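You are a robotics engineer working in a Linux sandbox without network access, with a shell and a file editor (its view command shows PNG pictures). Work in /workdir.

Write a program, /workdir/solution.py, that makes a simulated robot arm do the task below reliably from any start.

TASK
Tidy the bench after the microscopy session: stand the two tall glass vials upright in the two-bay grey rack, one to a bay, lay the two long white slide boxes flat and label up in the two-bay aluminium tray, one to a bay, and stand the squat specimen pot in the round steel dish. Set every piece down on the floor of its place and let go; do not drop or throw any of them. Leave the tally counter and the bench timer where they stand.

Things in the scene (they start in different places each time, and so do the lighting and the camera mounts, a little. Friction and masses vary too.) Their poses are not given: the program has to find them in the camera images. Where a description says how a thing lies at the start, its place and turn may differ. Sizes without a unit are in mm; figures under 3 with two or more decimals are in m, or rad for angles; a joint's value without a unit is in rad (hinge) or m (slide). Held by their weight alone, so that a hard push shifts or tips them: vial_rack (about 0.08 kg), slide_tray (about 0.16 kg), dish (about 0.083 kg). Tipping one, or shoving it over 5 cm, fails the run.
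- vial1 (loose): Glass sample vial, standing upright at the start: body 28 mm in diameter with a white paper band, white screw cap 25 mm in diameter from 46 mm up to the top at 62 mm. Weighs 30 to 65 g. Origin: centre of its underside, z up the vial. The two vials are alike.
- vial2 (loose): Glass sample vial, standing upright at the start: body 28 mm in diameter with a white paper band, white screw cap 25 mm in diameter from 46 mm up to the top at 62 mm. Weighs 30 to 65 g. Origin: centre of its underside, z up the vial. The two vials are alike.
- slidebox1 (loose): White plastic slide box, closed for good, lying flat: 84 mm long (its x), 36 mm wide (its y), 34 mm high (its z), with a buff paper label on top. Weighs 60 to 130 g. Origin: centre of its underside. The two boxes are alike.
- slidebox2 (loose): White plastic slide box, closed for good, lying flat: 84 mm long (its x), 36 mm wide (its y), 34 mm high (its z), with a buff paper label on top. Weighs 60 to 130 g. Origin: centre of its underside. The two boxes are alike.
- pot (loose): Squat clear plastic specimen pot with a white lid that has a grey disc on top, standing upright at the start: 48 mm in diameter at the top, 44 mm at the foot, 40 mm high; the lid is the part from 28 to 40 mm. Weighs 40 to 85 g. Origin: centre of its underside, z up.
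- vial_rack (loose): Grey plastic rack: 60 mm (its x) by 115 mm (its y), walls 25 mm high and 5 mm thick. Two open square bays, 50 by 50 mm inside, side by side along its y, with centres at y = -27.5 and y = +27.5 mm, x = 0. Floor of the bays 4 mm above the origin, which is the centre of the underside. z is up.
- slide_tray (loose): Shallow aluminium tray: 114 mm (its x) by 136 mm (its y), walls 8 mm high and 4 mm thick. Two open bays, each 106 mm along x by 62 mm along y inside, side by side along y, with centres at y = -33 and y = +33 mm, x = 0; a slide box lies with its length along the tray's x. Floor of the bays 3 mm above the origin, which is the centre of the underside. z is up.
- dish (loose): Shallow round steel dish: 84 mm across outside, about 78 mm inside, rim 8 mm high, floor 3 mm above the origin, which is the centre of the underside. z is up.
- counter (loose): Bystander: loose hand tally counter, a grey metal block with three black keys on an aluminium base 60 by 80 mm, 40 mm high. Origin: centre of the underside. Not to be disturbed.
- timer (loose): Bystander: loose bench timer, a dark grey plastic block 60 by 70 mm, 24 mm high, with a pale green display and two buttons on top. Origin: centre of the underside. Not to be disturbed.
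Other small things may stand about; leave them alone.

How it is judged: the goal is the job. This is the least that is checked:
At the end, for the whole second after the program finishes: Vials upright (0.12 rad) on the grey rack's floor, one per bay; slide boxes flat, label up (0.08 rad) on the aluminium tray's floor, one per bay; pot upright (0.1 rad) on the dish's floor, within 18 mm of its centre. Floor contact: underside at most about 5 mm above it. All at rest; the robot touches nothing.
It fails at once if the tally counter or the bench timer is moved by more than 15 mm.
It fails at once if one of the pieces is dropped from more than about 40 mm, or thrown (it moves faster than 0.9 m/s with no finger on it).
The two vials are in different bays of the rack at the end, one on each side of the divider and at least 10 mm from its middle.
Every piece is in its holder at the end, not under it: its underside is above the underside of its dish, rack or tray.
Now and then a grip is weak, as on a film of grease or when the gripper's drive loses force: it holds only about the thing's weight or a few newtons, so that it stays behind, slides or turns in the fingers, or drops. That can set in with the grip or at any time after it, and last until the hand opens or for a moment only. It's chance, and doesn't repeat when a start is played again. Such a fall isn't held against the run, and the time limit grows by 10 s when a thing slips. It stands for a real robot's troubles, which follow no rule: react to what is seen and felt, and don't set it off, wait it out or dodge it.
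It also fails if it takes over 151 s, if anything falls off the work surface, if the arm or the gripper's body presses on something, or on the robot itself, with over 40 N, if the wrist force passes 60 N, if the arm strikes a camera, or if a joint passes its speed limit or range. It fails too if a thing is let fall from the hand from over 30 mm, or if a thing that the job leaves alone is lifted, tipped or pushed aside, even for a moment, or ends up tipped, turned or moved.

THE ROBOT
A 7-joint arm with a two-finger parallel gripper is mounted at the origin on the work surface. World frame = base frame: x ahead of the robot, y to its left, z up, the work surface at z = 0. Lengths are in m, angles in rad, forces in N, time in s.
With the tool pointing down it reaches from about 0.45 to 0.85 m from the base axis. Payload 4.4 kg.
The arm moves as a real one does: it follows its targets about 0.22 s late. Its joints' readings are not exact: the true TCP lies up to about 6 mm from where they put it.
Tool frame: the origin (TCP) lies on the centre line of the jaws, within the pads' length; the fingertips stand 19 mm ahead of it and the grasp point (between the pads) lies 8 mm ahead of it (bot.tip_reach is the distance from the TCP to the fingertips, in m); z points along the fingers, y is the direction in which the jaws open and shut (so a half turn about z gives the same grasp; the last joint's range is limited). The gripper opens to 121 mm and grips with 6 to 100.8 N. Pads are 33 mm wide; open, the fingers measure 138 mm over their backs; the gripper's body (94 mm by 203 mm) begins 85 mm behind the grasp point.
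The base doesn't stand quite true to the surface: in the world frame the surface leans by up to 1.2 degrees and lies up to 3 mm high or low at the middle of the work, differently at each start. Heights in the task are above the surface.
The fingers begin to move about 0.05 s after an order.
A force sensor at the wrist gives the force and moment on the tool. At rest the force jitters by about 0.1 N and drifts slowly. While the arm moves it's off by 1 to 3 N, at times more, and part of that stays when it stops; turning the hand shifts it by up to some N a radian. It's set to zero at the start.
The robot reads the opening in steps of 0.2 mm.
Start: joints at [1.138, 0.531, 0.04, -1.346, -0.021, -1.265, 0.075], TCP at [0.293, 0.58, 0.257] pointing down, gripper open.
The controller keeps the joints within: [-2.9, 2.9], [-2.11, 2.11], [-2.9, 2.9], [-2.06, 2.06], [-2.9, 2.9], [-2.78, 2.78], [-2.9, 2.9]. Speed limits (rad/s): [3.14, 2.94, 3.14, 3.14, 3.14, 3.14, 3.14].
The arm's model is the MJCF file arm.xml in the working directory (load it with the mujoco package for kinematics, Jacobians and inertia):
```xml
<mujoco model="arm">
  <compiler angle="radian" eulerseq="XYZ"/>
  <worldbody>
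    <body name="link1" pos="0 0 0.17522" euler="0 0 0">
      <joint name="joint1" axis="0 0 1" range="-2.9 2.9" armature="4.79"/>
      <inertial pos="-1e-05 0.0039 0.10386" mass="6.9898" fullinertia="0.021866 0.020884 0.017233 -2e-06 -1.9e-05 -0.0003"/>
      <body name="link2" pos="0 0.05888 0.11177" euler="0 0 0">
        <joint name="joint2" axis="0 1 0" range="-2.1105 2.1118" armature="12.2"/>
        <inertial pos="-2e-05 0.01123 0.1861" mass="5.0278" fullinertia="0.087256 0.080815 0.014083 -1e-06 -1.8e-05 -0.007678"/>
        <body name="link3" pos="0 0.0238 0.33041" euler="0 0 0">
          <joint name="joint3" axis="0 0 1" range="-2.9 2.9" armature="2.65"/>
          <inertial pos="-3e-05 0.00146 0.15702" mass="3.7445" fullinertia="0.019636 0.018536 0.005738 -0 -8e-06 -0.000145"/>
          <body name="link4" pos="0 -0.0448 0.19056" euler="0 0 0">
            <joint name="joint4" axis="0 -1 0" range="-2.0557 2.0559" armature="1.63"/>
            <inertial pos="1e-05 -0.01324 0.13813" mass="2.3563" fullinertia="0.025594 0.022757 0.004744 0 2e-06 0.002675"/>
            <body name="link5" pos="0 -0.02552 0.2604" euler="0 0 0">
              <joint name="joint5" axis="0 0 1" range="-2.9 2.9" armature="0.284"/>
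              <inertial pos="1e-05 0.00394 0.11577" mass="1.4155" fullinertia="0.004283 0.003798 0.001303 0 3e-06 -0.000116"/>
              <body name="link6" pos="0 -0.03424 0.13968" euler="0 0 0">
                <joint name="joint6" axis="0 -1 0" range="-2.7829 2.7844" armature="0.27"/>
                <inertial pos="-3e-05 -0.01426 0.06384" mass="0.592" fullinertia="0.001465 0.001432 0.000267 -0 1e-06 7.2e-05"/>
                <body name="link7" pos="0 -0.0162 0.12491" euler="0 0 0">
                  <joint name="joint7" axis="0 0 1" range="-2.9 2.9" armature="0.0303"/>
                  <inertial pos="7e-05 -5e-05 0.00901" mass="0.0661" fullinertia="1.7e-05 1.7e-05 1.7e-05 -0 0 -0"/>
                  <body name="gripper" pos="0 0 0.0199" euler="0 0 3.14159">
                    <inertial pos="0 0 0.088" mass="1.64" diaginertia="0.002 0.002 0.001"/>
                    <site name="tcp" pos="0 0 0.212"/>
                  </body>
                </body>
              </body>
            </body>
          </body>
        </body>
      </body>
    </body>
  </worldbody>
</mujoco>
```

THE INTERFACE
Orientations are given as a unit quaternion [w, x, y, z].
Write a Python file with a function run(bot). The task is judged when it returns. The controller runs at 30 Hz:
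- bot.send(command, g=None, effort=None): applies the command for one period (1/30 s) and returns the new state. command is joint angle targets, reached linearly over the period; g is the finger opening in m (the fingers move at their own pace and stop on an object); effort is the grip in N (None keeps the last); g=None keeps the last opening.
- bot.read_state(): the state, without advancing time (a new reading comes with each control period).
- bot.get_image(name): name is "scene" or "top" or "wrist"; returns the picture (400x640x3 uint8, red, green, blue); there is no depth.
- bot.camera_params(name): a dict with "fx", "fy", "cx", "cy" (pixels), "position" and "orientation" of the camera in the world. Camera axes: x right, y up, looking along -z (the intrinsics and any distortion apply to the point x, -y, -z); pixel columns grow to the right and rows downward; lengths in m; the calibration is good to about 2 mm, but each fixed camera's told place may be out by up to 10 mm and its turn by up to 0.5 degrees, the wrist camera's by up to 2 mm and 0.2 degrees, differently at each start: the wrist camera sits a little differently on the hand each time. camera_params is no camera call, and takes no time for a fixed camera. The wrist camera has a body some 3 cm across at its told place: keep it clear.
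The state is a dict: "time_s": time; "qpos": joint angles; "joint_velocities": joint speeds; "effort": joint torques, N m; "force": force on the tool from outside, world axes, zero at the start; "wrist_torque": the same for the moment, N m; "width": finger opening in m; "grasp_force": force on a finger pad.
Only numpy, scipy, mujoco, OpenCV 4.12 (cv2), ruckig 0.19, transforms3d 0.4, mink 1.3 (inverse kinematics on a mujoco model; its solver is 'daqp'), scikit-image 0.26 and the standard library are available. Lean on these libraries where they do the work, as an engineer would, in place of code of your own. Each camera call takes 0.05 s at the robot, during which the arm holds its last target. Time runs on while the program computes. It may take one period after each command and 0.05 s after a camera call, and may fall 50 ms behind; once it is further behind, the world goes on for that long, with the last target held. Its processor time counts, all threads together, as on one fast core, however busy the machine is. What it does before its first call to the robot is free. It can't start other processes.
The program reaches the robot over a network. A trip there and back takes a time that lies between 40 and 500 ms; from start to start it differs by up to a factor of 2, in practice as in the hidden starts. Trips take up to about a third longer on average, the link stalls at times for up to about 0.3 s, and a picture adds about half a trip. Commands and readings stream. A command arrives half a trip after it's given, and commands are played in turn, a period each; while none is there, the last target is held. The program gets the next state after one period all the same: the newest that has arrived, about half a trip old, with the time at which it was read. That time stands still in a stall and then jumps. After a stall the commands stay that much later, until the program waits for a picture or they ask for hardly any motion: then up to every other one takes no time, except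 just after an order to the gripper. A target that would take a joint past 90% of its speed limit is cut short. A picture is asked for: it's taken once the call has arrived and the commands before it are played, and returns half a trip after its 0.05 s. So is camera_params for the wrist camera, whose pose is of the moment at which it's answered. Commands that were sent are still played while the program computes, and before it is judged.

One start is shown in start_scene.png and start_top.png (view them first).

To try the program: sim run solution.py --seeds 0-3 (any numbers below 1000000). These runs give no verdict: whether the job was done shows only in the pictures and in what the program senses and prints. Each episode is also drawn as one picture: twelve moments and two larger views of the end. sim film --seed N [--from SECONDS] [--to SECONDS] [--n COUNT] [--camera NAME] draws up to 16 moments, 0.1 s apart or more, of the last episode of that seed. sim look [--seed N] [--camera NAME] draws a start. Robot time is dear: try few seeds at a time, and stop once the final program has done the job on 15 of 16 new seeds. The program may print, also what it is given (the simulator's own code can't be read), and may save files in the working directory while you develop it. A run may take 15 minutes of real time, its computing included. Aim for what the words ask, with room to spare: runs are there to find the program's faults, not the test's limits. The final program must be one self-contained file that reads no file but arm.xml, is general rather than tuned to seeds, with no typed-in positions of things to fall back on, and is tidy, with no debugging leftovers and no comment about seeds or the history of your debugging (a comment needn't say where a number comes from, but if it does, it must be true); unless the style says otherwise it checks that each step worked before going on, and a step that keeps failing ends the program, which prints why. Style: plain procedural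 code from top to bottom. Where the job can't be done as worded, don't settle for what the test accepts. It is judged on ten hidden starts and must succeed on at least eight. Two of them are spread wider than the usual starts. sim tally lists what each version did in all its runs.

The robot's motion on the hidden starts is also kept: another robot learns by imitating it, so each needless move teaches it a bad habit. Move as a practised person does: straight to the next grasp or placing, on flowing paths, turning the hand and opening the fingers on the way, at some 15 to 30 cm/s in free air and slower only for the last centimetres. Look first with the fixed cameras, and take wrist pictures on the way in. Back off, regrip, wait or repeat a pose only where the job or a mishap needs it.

View /workdir/start_scene.png

View /workdir/start_top.png

```bash
cd /workdir; ls -la; sim --help; sim run --help; sim look --help; sim film --help; nproc; python -V
```

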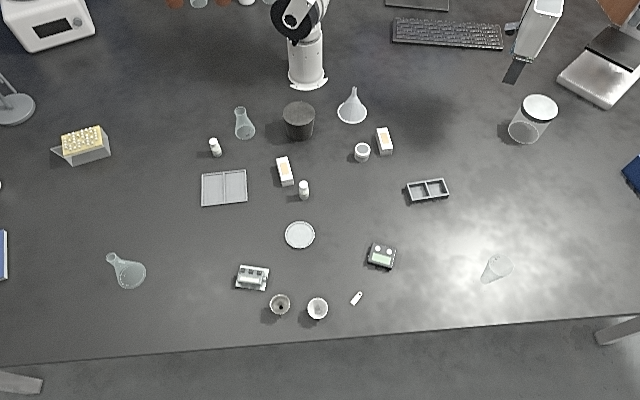

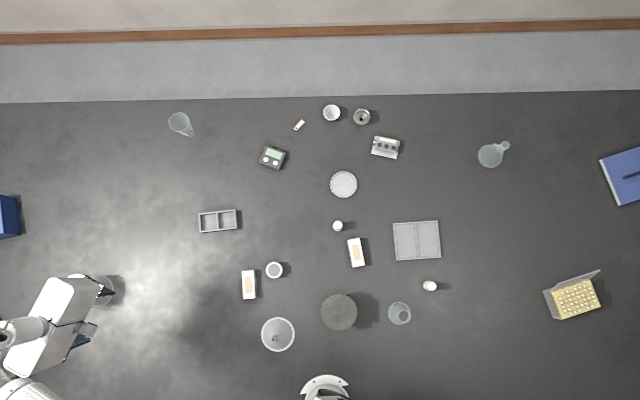

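```text
total 652
drwxr-xr-x  3 agent agent   4096 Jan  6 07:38 .
drwxr-xr-x 23 root  root    4096 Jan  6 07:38 ..
-rw-r--r--  1 agent agent   2417 Jan  1  1970 arm.xml
drwxr-xr-x  2 agent agent   4096 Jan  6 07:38 pics
-rw-r--r--  1 agent agent 357025 Jan  1  1970 start_scene.png
-rw-r--r--  1 agent agent 290724 Jan  1  1970 start_top.png
usage: sim [-h] {run,look,film,tally} ...

positional arguments:
  {run,look,film,tally}

options:
  -h, --help            show this help message and exit
usage: sim run [-h] [--seeds SEEDS] [--film] program

positional arguments:
  program

options:
  -h, --help     show this help message and exit
  --seeds SEEDS
  --film
usage: sim look [-h] [--seed SEED] [--camera CAMERA]

options:
  -h, --help       show this help message and exit
  --seed SEED
  --camera CAMERA
usage: sim film [-h] [--seed SEED] [--from START] [--to STOP] [--n N]
                [--camera CAMERA]

options:
  -h, --help       show this help message and exit
  --seed SEED
  --from START
  --to STOP
  --n N
  --camera CAMERA
4
Python 3.13.15
```

```bash
cd /workdir; for s in 0 1 2 3; do sim look --seed $s; done; sim look --seed 0 --camera wrist; ls pics; sim tally
```

```text
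picture: /workdir/pics/look_1.png
picture: /workdir/pics/look_2.png
picture: /workdir/pics/look_3.png
picture: /workdir/pics/look_4.png
picture: /workdir/pics/look_5.png
look_1.png
look_2.png
look_3.png
look_4.png
look_5.png
no runs yet
```

View /workdir/pics/look_1.png

View /workdir/pics/look_2.png

View /workdir/pics/look_5.png

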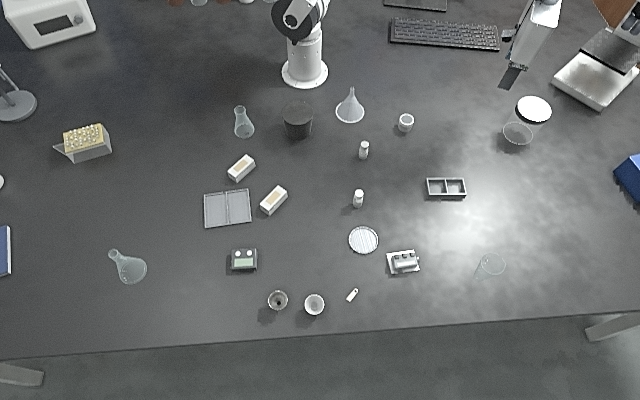

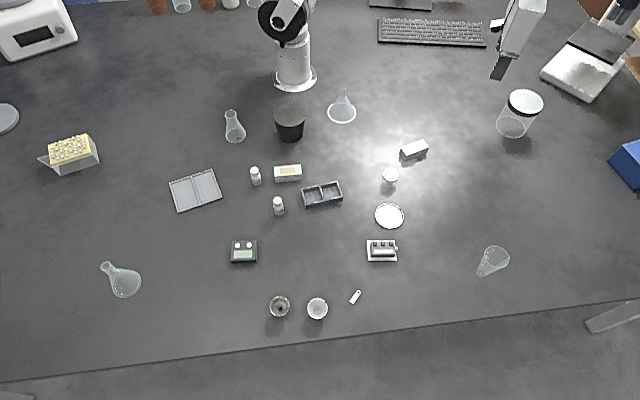

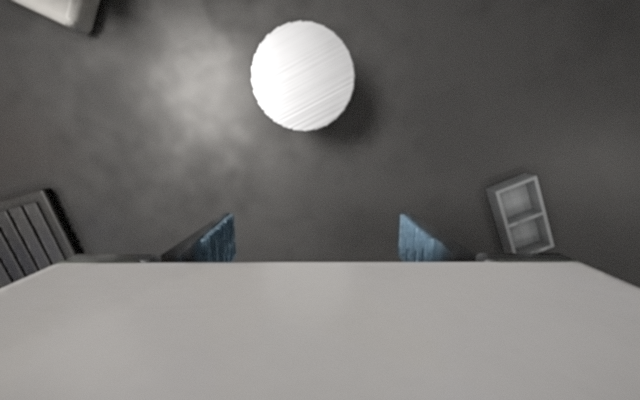

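```bash
cd /workdir; mkdir -p data; cat > probe.py <<'E'
import numpy as np, pickle, time, os
def run(bot):
    d={}
    s=bot.read_state(); print(s, bot.tip_reach, [a for a in dir(bot) if a[0]!='_'])
    d['state']=s
    for n in ['top','scene','wrist']:
        d[n]=bot.get_image(n); d[n+'_p']=bot.camera_params(n); print(n,d[n+'_p'],bot.read_state()['time_s'])
    d['top2']=bot.get_image('top')
    pickle.dump(d,open('data/p_%d.pkl'%time.time_ns(),'wb'))
E
time sim run probe.py --seeds 0-3; ls data pics
```

```text
seed 0: ran (1.98 s)
  peaks (forces smoothed over 0.04 s; joint_speed as a share of its limit): {'wrist_N': 0.03, 'joint_speed': 0.0}
  printed:
    {'time_s': 0.0, 'qpos': array([ 1.13829988,  0.53120737,  0.04037997, -1.34582837, -0.02126428,
           -1.26500607,  0.07540983]), 'joint_velocities': array([-0.00165965, -0.00055944, -0.0012683 ,  0.00026358,  0.00106083,
            0.00273547,  0.00012342]), 'effort': array([-1.90340581e-01, -5.05241028e+01, -2.27928485e+00,  1.80255671e+01,
           -1.06658717e+00, -9.23375263e-02,  1.06875692e-02]), 'force': array([0., 0., 0.]), 'wrist_torque': array([-0.00302872, -0.00195909, -0.00455567]), 'grasp_force': 0.0, 'width': 0.121146} 0.019 ['IKError', 'camera_params', 'get_image', 'read_state', 'send', 'tip_reach']
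    top {'fx': 451.75269769695666, 'fy': 451.75269769695666, 'cx': 319.9867139066189, 'cy': 209.38640643625592, 'position': array([ 0.37837959, -0.02533045,  1.37522579]), 'orientation': array([-0.70103819, -0.05886543,  0.05225815,  0.70876611])} 0.1167
    scene {'fx': 400.691123285137, 'fy': 400.691123285137, 'cx': 316.46232573049383, 'cy': 204.1179229185167, 'position': array([ 1.15933355, -0.06250024,  1.06862763]), 'orientation': array([0.70846957, 0.19470596, 0.167719  , 0.65729049])} 0.2667
    wrist {'fx': 297.3477029761497, 'fy': 297.3477029761497, 'cx': 315.54864244614095, 'cy': 201.67372085090358, 'position': array([0.32306795, 0.64117908, 0.45029279]), 'orientation': array([ 0.96755161, -0.10184712,  0.02448849, -0.22993774])} 0.5167
seed 1: ran (1.82 s)
  peaks (forces smoothed over 0.04 s; joint_speed as a share of its limit): {'wrist_N': 0.03, 'joint_speed': 0.0}
  printed:
    {'time_s': 0.0, 'qpos': array([ 1.13832282,  0.53188627,  0.04037594, -1.34583332, -0.02125562,
           -1.26500331,  0.07539737]), 'joint_velocities': array([-1.48404150e-03, -1.48694119e-05,  1.57449126e-03,  1.17982154e-03,
            1.13860863e-03,  2.00010181e-03,  2.12220370e-04]), 'effort': array([-9.73844859e-01, -4.63009933e+01, -2.39693418e+00,  1.82032122e+01,
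           -1.10324093e+00, -1.60144026e-02,  1.04839460e-02]), 'force': array([0., 0., 0.]), 'wrist_torque': array([ 0.00449559, -0.01028569,  0.00304313]), 'grasp_force': 0.0, 'width': 0.121146} 0.019 ['IKError', 'camera_params', 'get_image', 'read_state', 'send', 'tip_reach']
    top {'fx': 451.75269769695666, 'fy': 451.75269769695666, 'cx': 319.9867139066189, 'cy': 209.38640643625592, 'position': array([0.37851582, 0.00358778, 1.39395728]), 'orientation': array([-0.69794534, -0.0540785 ,  0.05095501,  0.71228604])} 0.0917
    scene {'fx': 400.691123285137, 'fy': 400.691123285137, 'cx': 316.46232573049383, 'cy': 204.1179229185167, 'position': array([ 1.18035623, -0.06972948,  1.01471212]), 'orientation': array([0.72227349, 0.20477957, 0.17714966, 0.63639951])} 0.2083
    wrist {'fx': 297.3477029761497, 'fy': 297.3477029761497, 'cx': 315.54864244614095, 'cy': 201.67372085090358, 'position': array([0.32310115, 0.64128396, 0.44979954]), 'orientation': array([ 0.96751788, -0.10218718,  0.02456042, -0.2299211 ])} 0.375
seed 2: ran (1.93 s)
  peaks (forces smoothed over 0.04 s; joint_speed as a share of its limit): {'wrist_N': 0.02, 'joint_speed': 0.0}
  printed:
    {'time_s': 0.0, 'qpos': array([ 1.13831056,  0.53121319,  0.04037422, -1.34582921, -0.02127071,
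           -1.26498139,  0.0754018 ]), 'joint_velocities': array([ 0.00097636,  0.00043892,  0.00109842, -0.00150868,  0.00020495,
            0.00077944,  0.00032636]), 'effort': array([-5.02403452e-02, -5.06902894e+01, -2.26062583e+00,  1.79849022e+01,
           -1.05184946e+00, -1.08576186e-01, -2.08257224e-03]), 'force': array([0., 0., 0.]), 'wrist_torque': array([ 0.0011322 ,  0.00590675, -0.00321704]), 'grasp_force': 0.0, 'width': 0.121146} 0.019 ['IKError', 'camera_params', 'get_image', 'read_state', 'send', 'tip_reach']
    top {'fx': 451.75269769695666, 'fy': 451.75269769695666, 'cx': 319.9867139066189, 'cy': 209.38640643625592, 'position': array([ 0.36546198, -0.00231887,  1.39909875]), 'orientation': array([ 0.70971206,  0.0564251 , -0.06167292, -0.69951515])} 0.2167
    scene {'fx': 400.691123285137, 'fy': 400.691123285137, 'cx': 316.46232573049383, 'cy': 204.1179229185167, 'position': array([ 1.17328334, -0.0557778 ,  1.0494063 ]), 'orientation': array([0.70631208, 0.19007707, 0.17212687, 0.65982293])} 0.3417
    wrist {'fx': 297.3477029761497, 'fy': 297.3477029761497, 'cx': 315.54864244614095, 'cy': 201.67372085090358, 'position': array([0.32307485, 0.64117784, 0.45029167]), 'orientation': array([ 0.9675513 , -0.10184554,  0.02448753, -0.22993985])} 0.4917
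seed 3: ran (1.81 s)
  peaks (forces smoothed over 0.04 s; joint_speed as a share of its limit): {'wrist_N': 0.03, 'joint_speed': 0.0}
  printed:
    {'time_s': 0.0, 'qpos': array([ 1.13828042,  0.53121147,  0.04035753, -1.3464763 , -0.02126835,
           -1.26498939,  0.07540351]), 'joint_velocities': array([ 1.09872522e-04,  9.53515301e-04, -2.91319014e-04, -6.76174113e-04,
            2.53003489e-04, -6.27032234e-04, -5.32059413e-05]), 'effort': array([ 8.07684819e-01, -5.06548304e+01, -1.90275669e+00,  1.65228632e+01,
           -9.77970975e-01, -9.94629840e-02,  1.34356831e-02]), 'force': array([0., 0., 0.]), 'wrist_torque': array([-0.00299201, -0.00415943, -0.00636049]), 'grasp_force': 0.0, 'width': 0.121146} 0.019 ['IKError', 'camera_params', 'get_image', 'read_state', 'send', 'tip_reach']
    top {'fx': 451.75269769695666, 'fy': 451.75269769695666, 'cx': 319.9867139066189, 'cy': 209.38640643625592, 'position': array([ 0.35521506, -0.00748959,  1.39379773]), 'orientation': array([ 0.71296669,  0.05845269, -0.0515365 , -0.6968542 ])} 0.0917
    scene {'fx': 400.691123285137, 'fy': 400.691123285137, 'cx': 316.46232573049383, 'cy': 204.1179229185167, 'position': array([ 1.15656883, -0.06182911,  1.05907868]), 'orientation': array([0.7130816 , 0.18282562, 0.16690766, 0.65592016])} 0.2083
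    wrist {'fx': 297.3477029761497, 'fy': 297.3477029761497, 'cx': 315.54864244614095, 'cy': 201.67372085090358, 'position': array([0.32301404, 0.6409923 , 0.44999032]), 'orientation': array([ 0.96751445, -0.10217795,  0.02453471, -0.2299424 ])} 0.3833
4 run
data:
p_1799221175628841119.pkl
p_1799221175680901996.pkl
p_1799221175709478065.pkl
p_1799221175903030643.pkl

pics:
look_1.png
look_2.png
look_3.png
look_4.png
look_5.png

real	0m4.756s
user	0m0.033s
sys	0m0.004s
```

```bash
cd /workdir; cat > probe.py <<'E'
import numpy as np, pickle, time, os
def run(bot):
    d={}
    d['state']=bot.read_state()
    for n in ['top','scene','wrist']:
        d[n]=bot.get_image(n); d[n+'_p']=bot.camera_params(n)
    key='%d'%abs(d['top_p']['position'][0]*1e6); print(key)
    pickle.dump(d,open('data/k_%s.pkl'%key,'wb'))
E
sim run probe.py --seeds 4-23 | grep -v peaks | grep -v printed | paste - - > data/keys.txt; cat data/keys.txt
cat > dev.py <<'E'
import numpy as np, pickle, glob, cv2, os
from transforms3d.quaternions import quat2mat
def load(s): return pickle.load(open('data/s%d.pkl'%s,'rb'))
def proj(p,P):
    R=quat2mat(p['orientation']); c=(P-p['position'])@R
    return np.stack([p['cx']+p['fx']*c[...,0]/-c[...,2], p['cy']-p['fy']*c[...,1]/-c[...,2]],-1)
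def ortho(img,p,z=0,x=(0.2,1.0),y=(-0.55,0.55),res=0.001):
    X,Y=np.meshgrid(np.arange(x[1],x[0],-res),np.arange(y[1],y[0],-res),indexing='ij')
    uv=proj(p,np.stack([X,Y,X*0+z],-1)).astype(np.float32)
    return cv2.remap(img,uv[...,0],uv[...,1],cv2.INTER_CUBIC)
def save(n,im): cv2.imwrite(n,im[...,::-1] if im.ndim==3 else im)
E
python - <<'E'
import glob,pickle,os,re
from dev import *
xs={0:0.37837959,1:0.37851582,2:0.36546198,3:0.35521506}
for f in glob.glob('data/p_*'):
    d=pickle.load(open(f,'rb'))
    s=min(xs,key=lambda k:abs(xs[k]-d['top_p']['position'][0])); os.rename(f,'data/s%d.pkl'%s)
for l in open('data/keys.txt'):
    m=re.match(r'seed (\d+).*\s(\d+)$',l.strip())
    if m: os.rename('data/k_%s.pkl'%m[2],'data/s%s.pkl'%m[1])
d=load(0)
print(np.std(d['top'].astype(float)-d['top2']))
save('a.png',np.vstack([ortho(d['top'],d['top_p']),ortho(d['scene'],d['scene_p'])]))
ims=[ortho(load(s)['top'],load(s)['top_p'],res=0.002,x=(0.25,0.95),y=(-.5,.5)) for s in range(24)]
save('b.png',np.vstack([np.hstack(ims[i:i+3]) for i in range(0,12,3)]))
save('c.png',np.vstack([np.hstack(ims[i:i+3]) for i in range(12,24,3)]))
E
```

View /workdir/a.png

View /workdir/b.png

View /workdir/c.png

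```text
seed 4: ran (1.75 s)	    373722
seed 5: ran (1.86 s)	    367990
seed 6: ran (1.74 s)	    412674
seed 7: ran (1.73 s)	    338357
seed 8: ran (1.76 s)	    399069
seed 9: ran (1.78 s)	    389227
seed 10: ran (1.72 s)	    413723
seed 11: ran (1.68 s)	    351424
seed 12: ran (1.77 s)	    356828
seed 13: ran (1.69 s)	    408051
seed 14: ran (1.68 s)	    375273
seed 15: ran (1.72 s)	    362141
seed 16: ran (1.7 s)	    369777
seed 17: ran (1.75 s)	    387119
seed 18: ran (1.72 s)	    356147
seed 19: ran (1.87 s)	    377332
seed 20: ran (1.7 s)	    373366
seed 21: ran (1.68 s)	    413956
seed 22: ran (1.76 s)	    370464
seed 23: ran (1.72 s)	    369836
20 run	
2.0185156309967125
```

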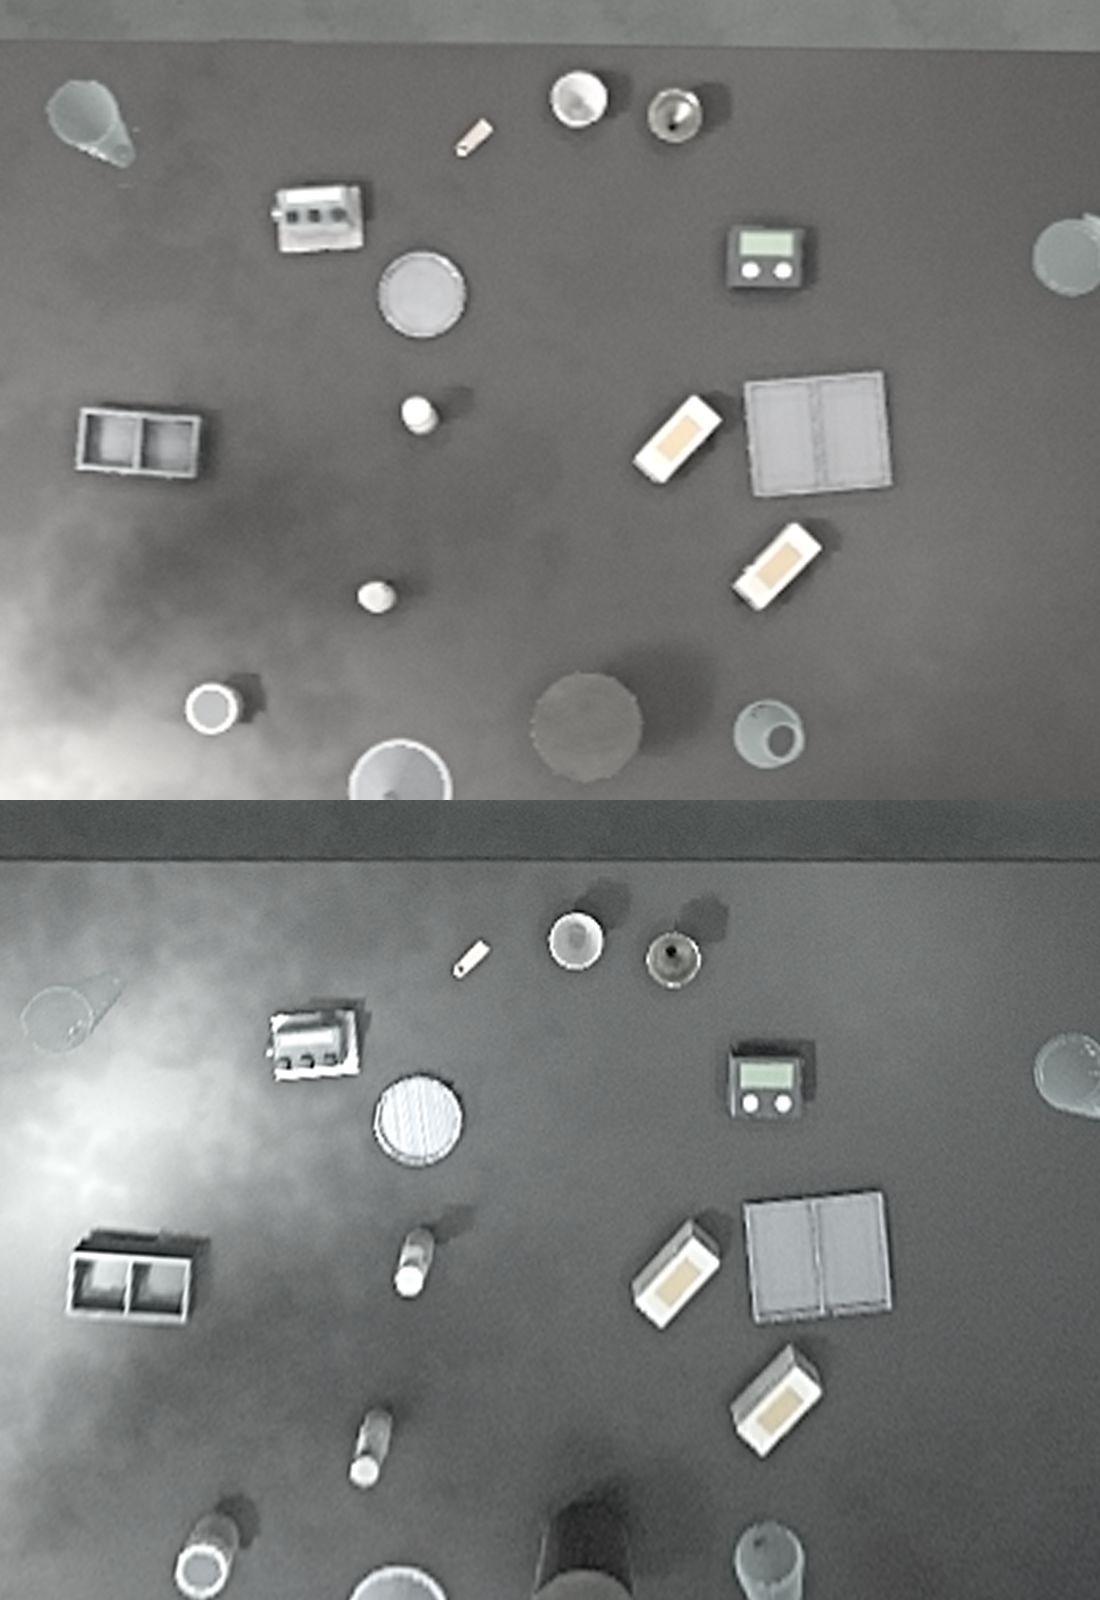

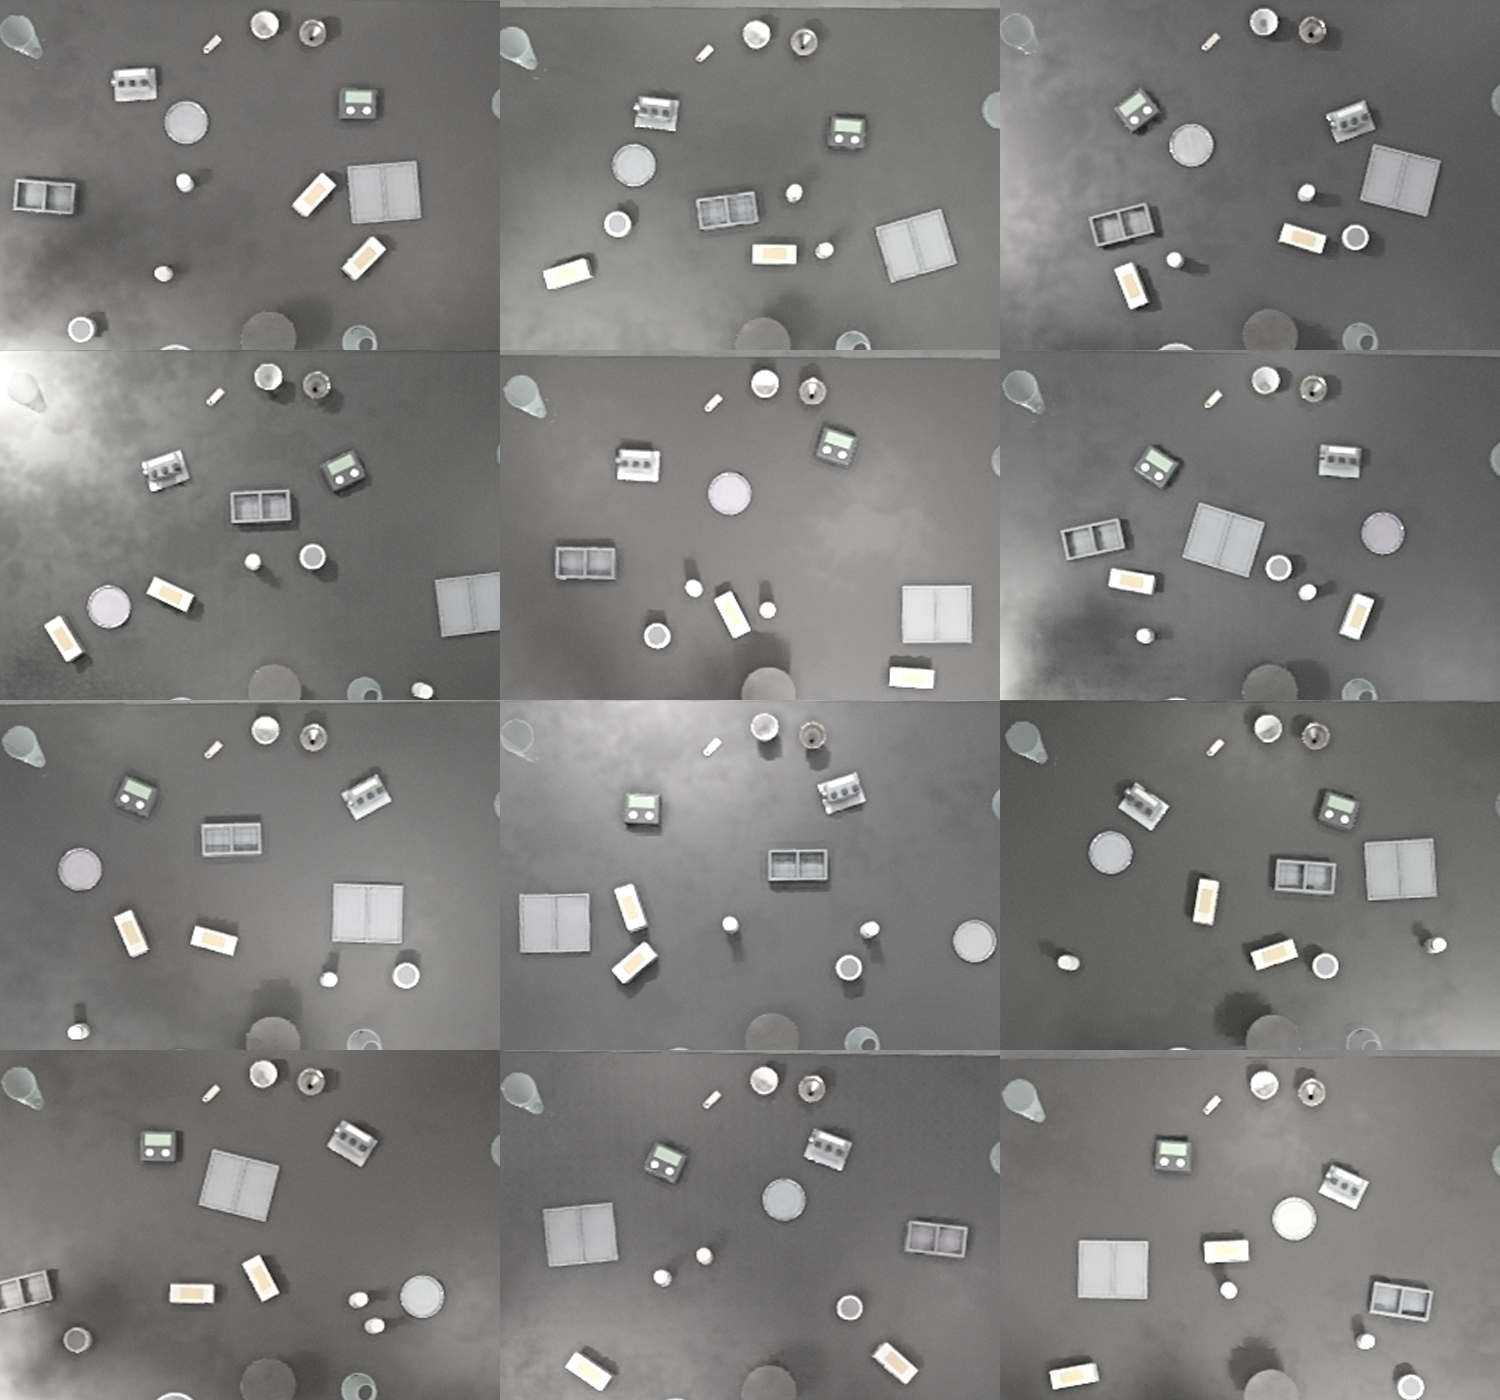

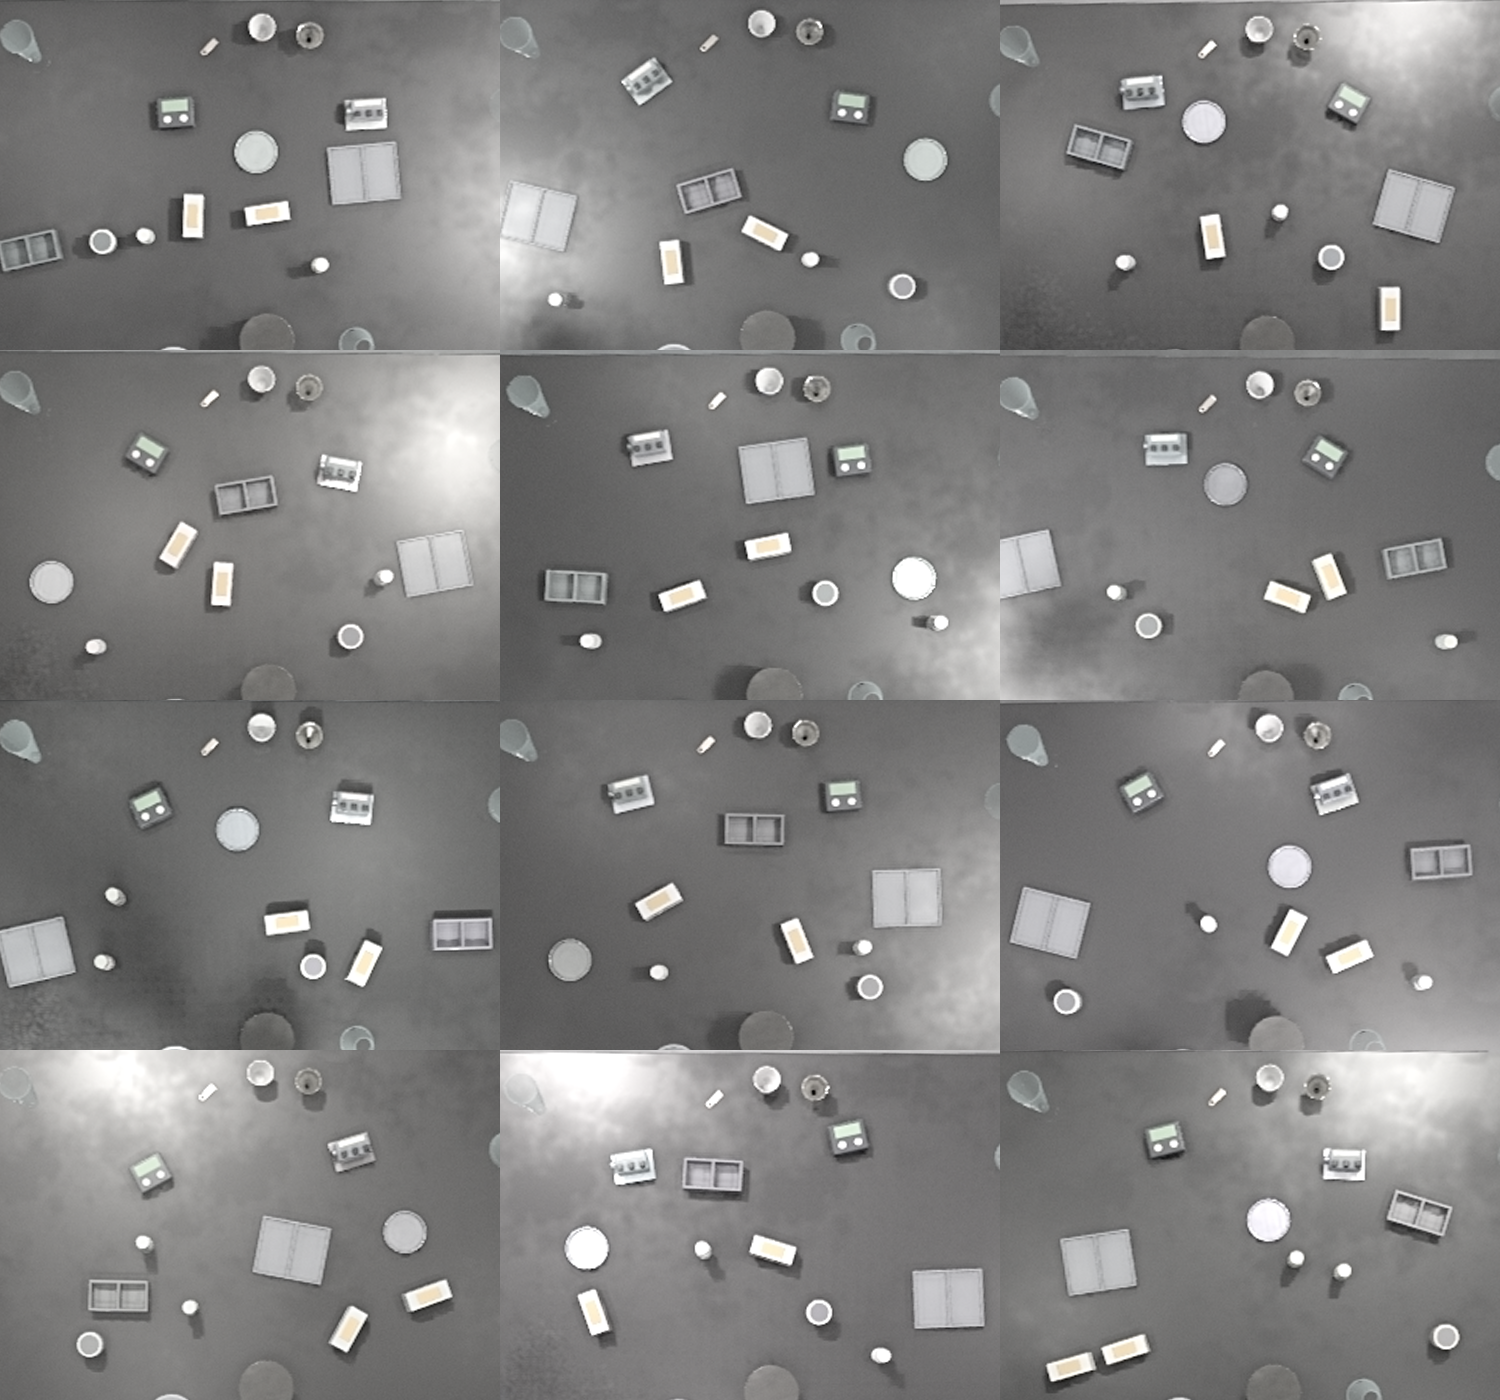

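```bash
cd /workdir; cat > kin.py <<'E'
import mujoco, numpy as np
from dev import *
from scipy.optimize import least_squares, minimize
m=mujoco.MjModel.from_xml_path('arm.xml'); D=mujoco.MjData(m)
def fk(q):
    D.qpos[:]=q; mujoco.mj_kinematics(m,D); return D.site_xpos[0].copy(), D.site_xmat[0].reshape(3,3).copy()
np.set_printoptions(precision=4,suppress=True,linewidth=150)
if __name__=='__main__':
  for s in range(5):
    d=load(s); p,R=fk(d['state']['qpos']); w=d['wrist_p']
    print(R.T@(w['position']-p), (R.T@quat2mat(w['orientation'])).ravel())
  print(R)
  for z in (0.03,0.15):
   for q3 in (-1.2,-.9,-.6,-.3,0,.3,.6,.9,1.2):
    def f(x):
        q=[0,x[0],q3,-2.02,x[1],x[2],0]; p,R=fk(q); return [p[2]-z,R[0,2],R[1,2]]
    r=least_squares(f,[.4,0,-.8]); x=r.x; p,R=fk([0,x[0],q3,-2.02,x[1],x[2],0]); print(z,q3,x,np.hypot(*p[:2]),np.arctan2(p[1],p[0]),r.cost<1e-10)
E
python kin.py
python - <<'E'
from dev import *
ims=[]
for s in range(24):
    d=load(s); ims.append(ortho(d['scene'],d['scene_p'],res=0.0025,x=(0.1,0.95),y=(-.62,.62)))
save('b.png',np.vstack([np.hstack(ims[i:i+3]) for i in range(0,12,3)]))
d=load(0)
save('a.png',np.vstack([cv2.resize(d['scene'][80:240,180:500],None,fx=4,fy=4,interpolation=cv2.INTER_CUBIC),cv2.resize(d['wrist'][150:300,160:480],None,fx=4,fy=4,interpolation=cv2.INTER_CUBIC)]))
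E
```

View /workdir/b.png

View /workdir/a.png

```text
[ 0.068   0.     -0.1928] [-0.      0.9781  0.2083  1.     -0.0001  0.0004  0.0004  0.2083 -0.9781]
[ 0.068   0.     -0.1928] [-0.      0.9781  0.2083  1.     -0.      0.0004  0.0004  0.2083 -0.9781]
[ 0.068   0.0001 -0.1928] [-0.      0.9781  0.2083  1.     -0.      0.0004  0.0004  0.2083 -0.9781]
[ 0.068   0.0001 -0.1928] [-0.      0.9781  0.2083  1.     -0.0001  0.0004  0.0004  0.2083 -0.9781]
[ 0.068   0.0001 -0.1928] [-0.      0.9781  0.2084  1.     -0.      0.0004  0.0004  0.2084 -0.9781]
[[ 0.4499  0.8931 -0.0007]
 [ 0.8931 -0.4499 -0.0012]
 [-0.0014 -0.0001 -1.    ]]
0.03 -1.2 [ 1.0992  1.2574 -1.0609] 0.39304999669956936 -0.7396004575718624 True
0.03 -0.9 [ 0.8565  0.9927 -0.7848] 0.4058008867628261 -0.6515833822420299 True
0.03 -0.6 [ 0.6993  0.6701 -0.6251] 0.4284843792856636 -0.49566386323709516 True
0.03 -0.3 [ 0.6088  0.325  -0.5579] 0.4587949338332506 -0.2977582368340542 True
0.03 0 [ 0.566   0.     -0.5556] 0.49187327203301245 -0.07749586018269734 True
0.03 0.3 [ 0.5609 -0.2823 -0.5997] 0.5234132338138464 0.14866279412977698 True
0.03 0.6 [ 0.5924 -0.5227 -0.6835] 0.5510932653013694 0.36796296244964233 True
0.03 0.9 [ 0.6678 -0.7317 -0.8125] 0.5737725132432006 0.569545475680865 True
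0.03 1.2 [ 0.8036 -0.919  -1.0046] 0.5907073840049829 0.7398443579580808 True
0.15 -1.2 [ 0.714   0.8129 -0.9981] 0.3571665988866868 -0.8850829286613862 True
0.15 -0.9 [ 0.5124  0.5318 -0.8593] 0.3763331708550084 -0.768815215834517 True
0.15 -0.6 [ 0.399   0.3075 -0.8107] 0.39962582684631204 -0.5674207373141299 True
0.15 -0.3 [ 0.3392  0.1373 -0.8012] 0.42489648046187817 -0.3304086042626066 True
0.15 0 [ 0.3121 -0.     -0.8095] 0.45120119208670084 -0.08449745368209789 True
0.15 0.3 [ 0.3089 -0.1221 -0.8294] 0.4774820222316831 0.1576490357076554 True
0.15 0.6 [ 0.3287 -0.2425 -0.8619] 0.5025649486988831 0.3891860093382836 True
0.15 0.9 [ 0.3777 -0.3732 -0.9145] 0.5253435862787917 0.6039281212502365 True
0.15 1.2 [ 0.4728 -0.5265 -1.006 ] 0.5447874587309531 0.791463137062673 True
```

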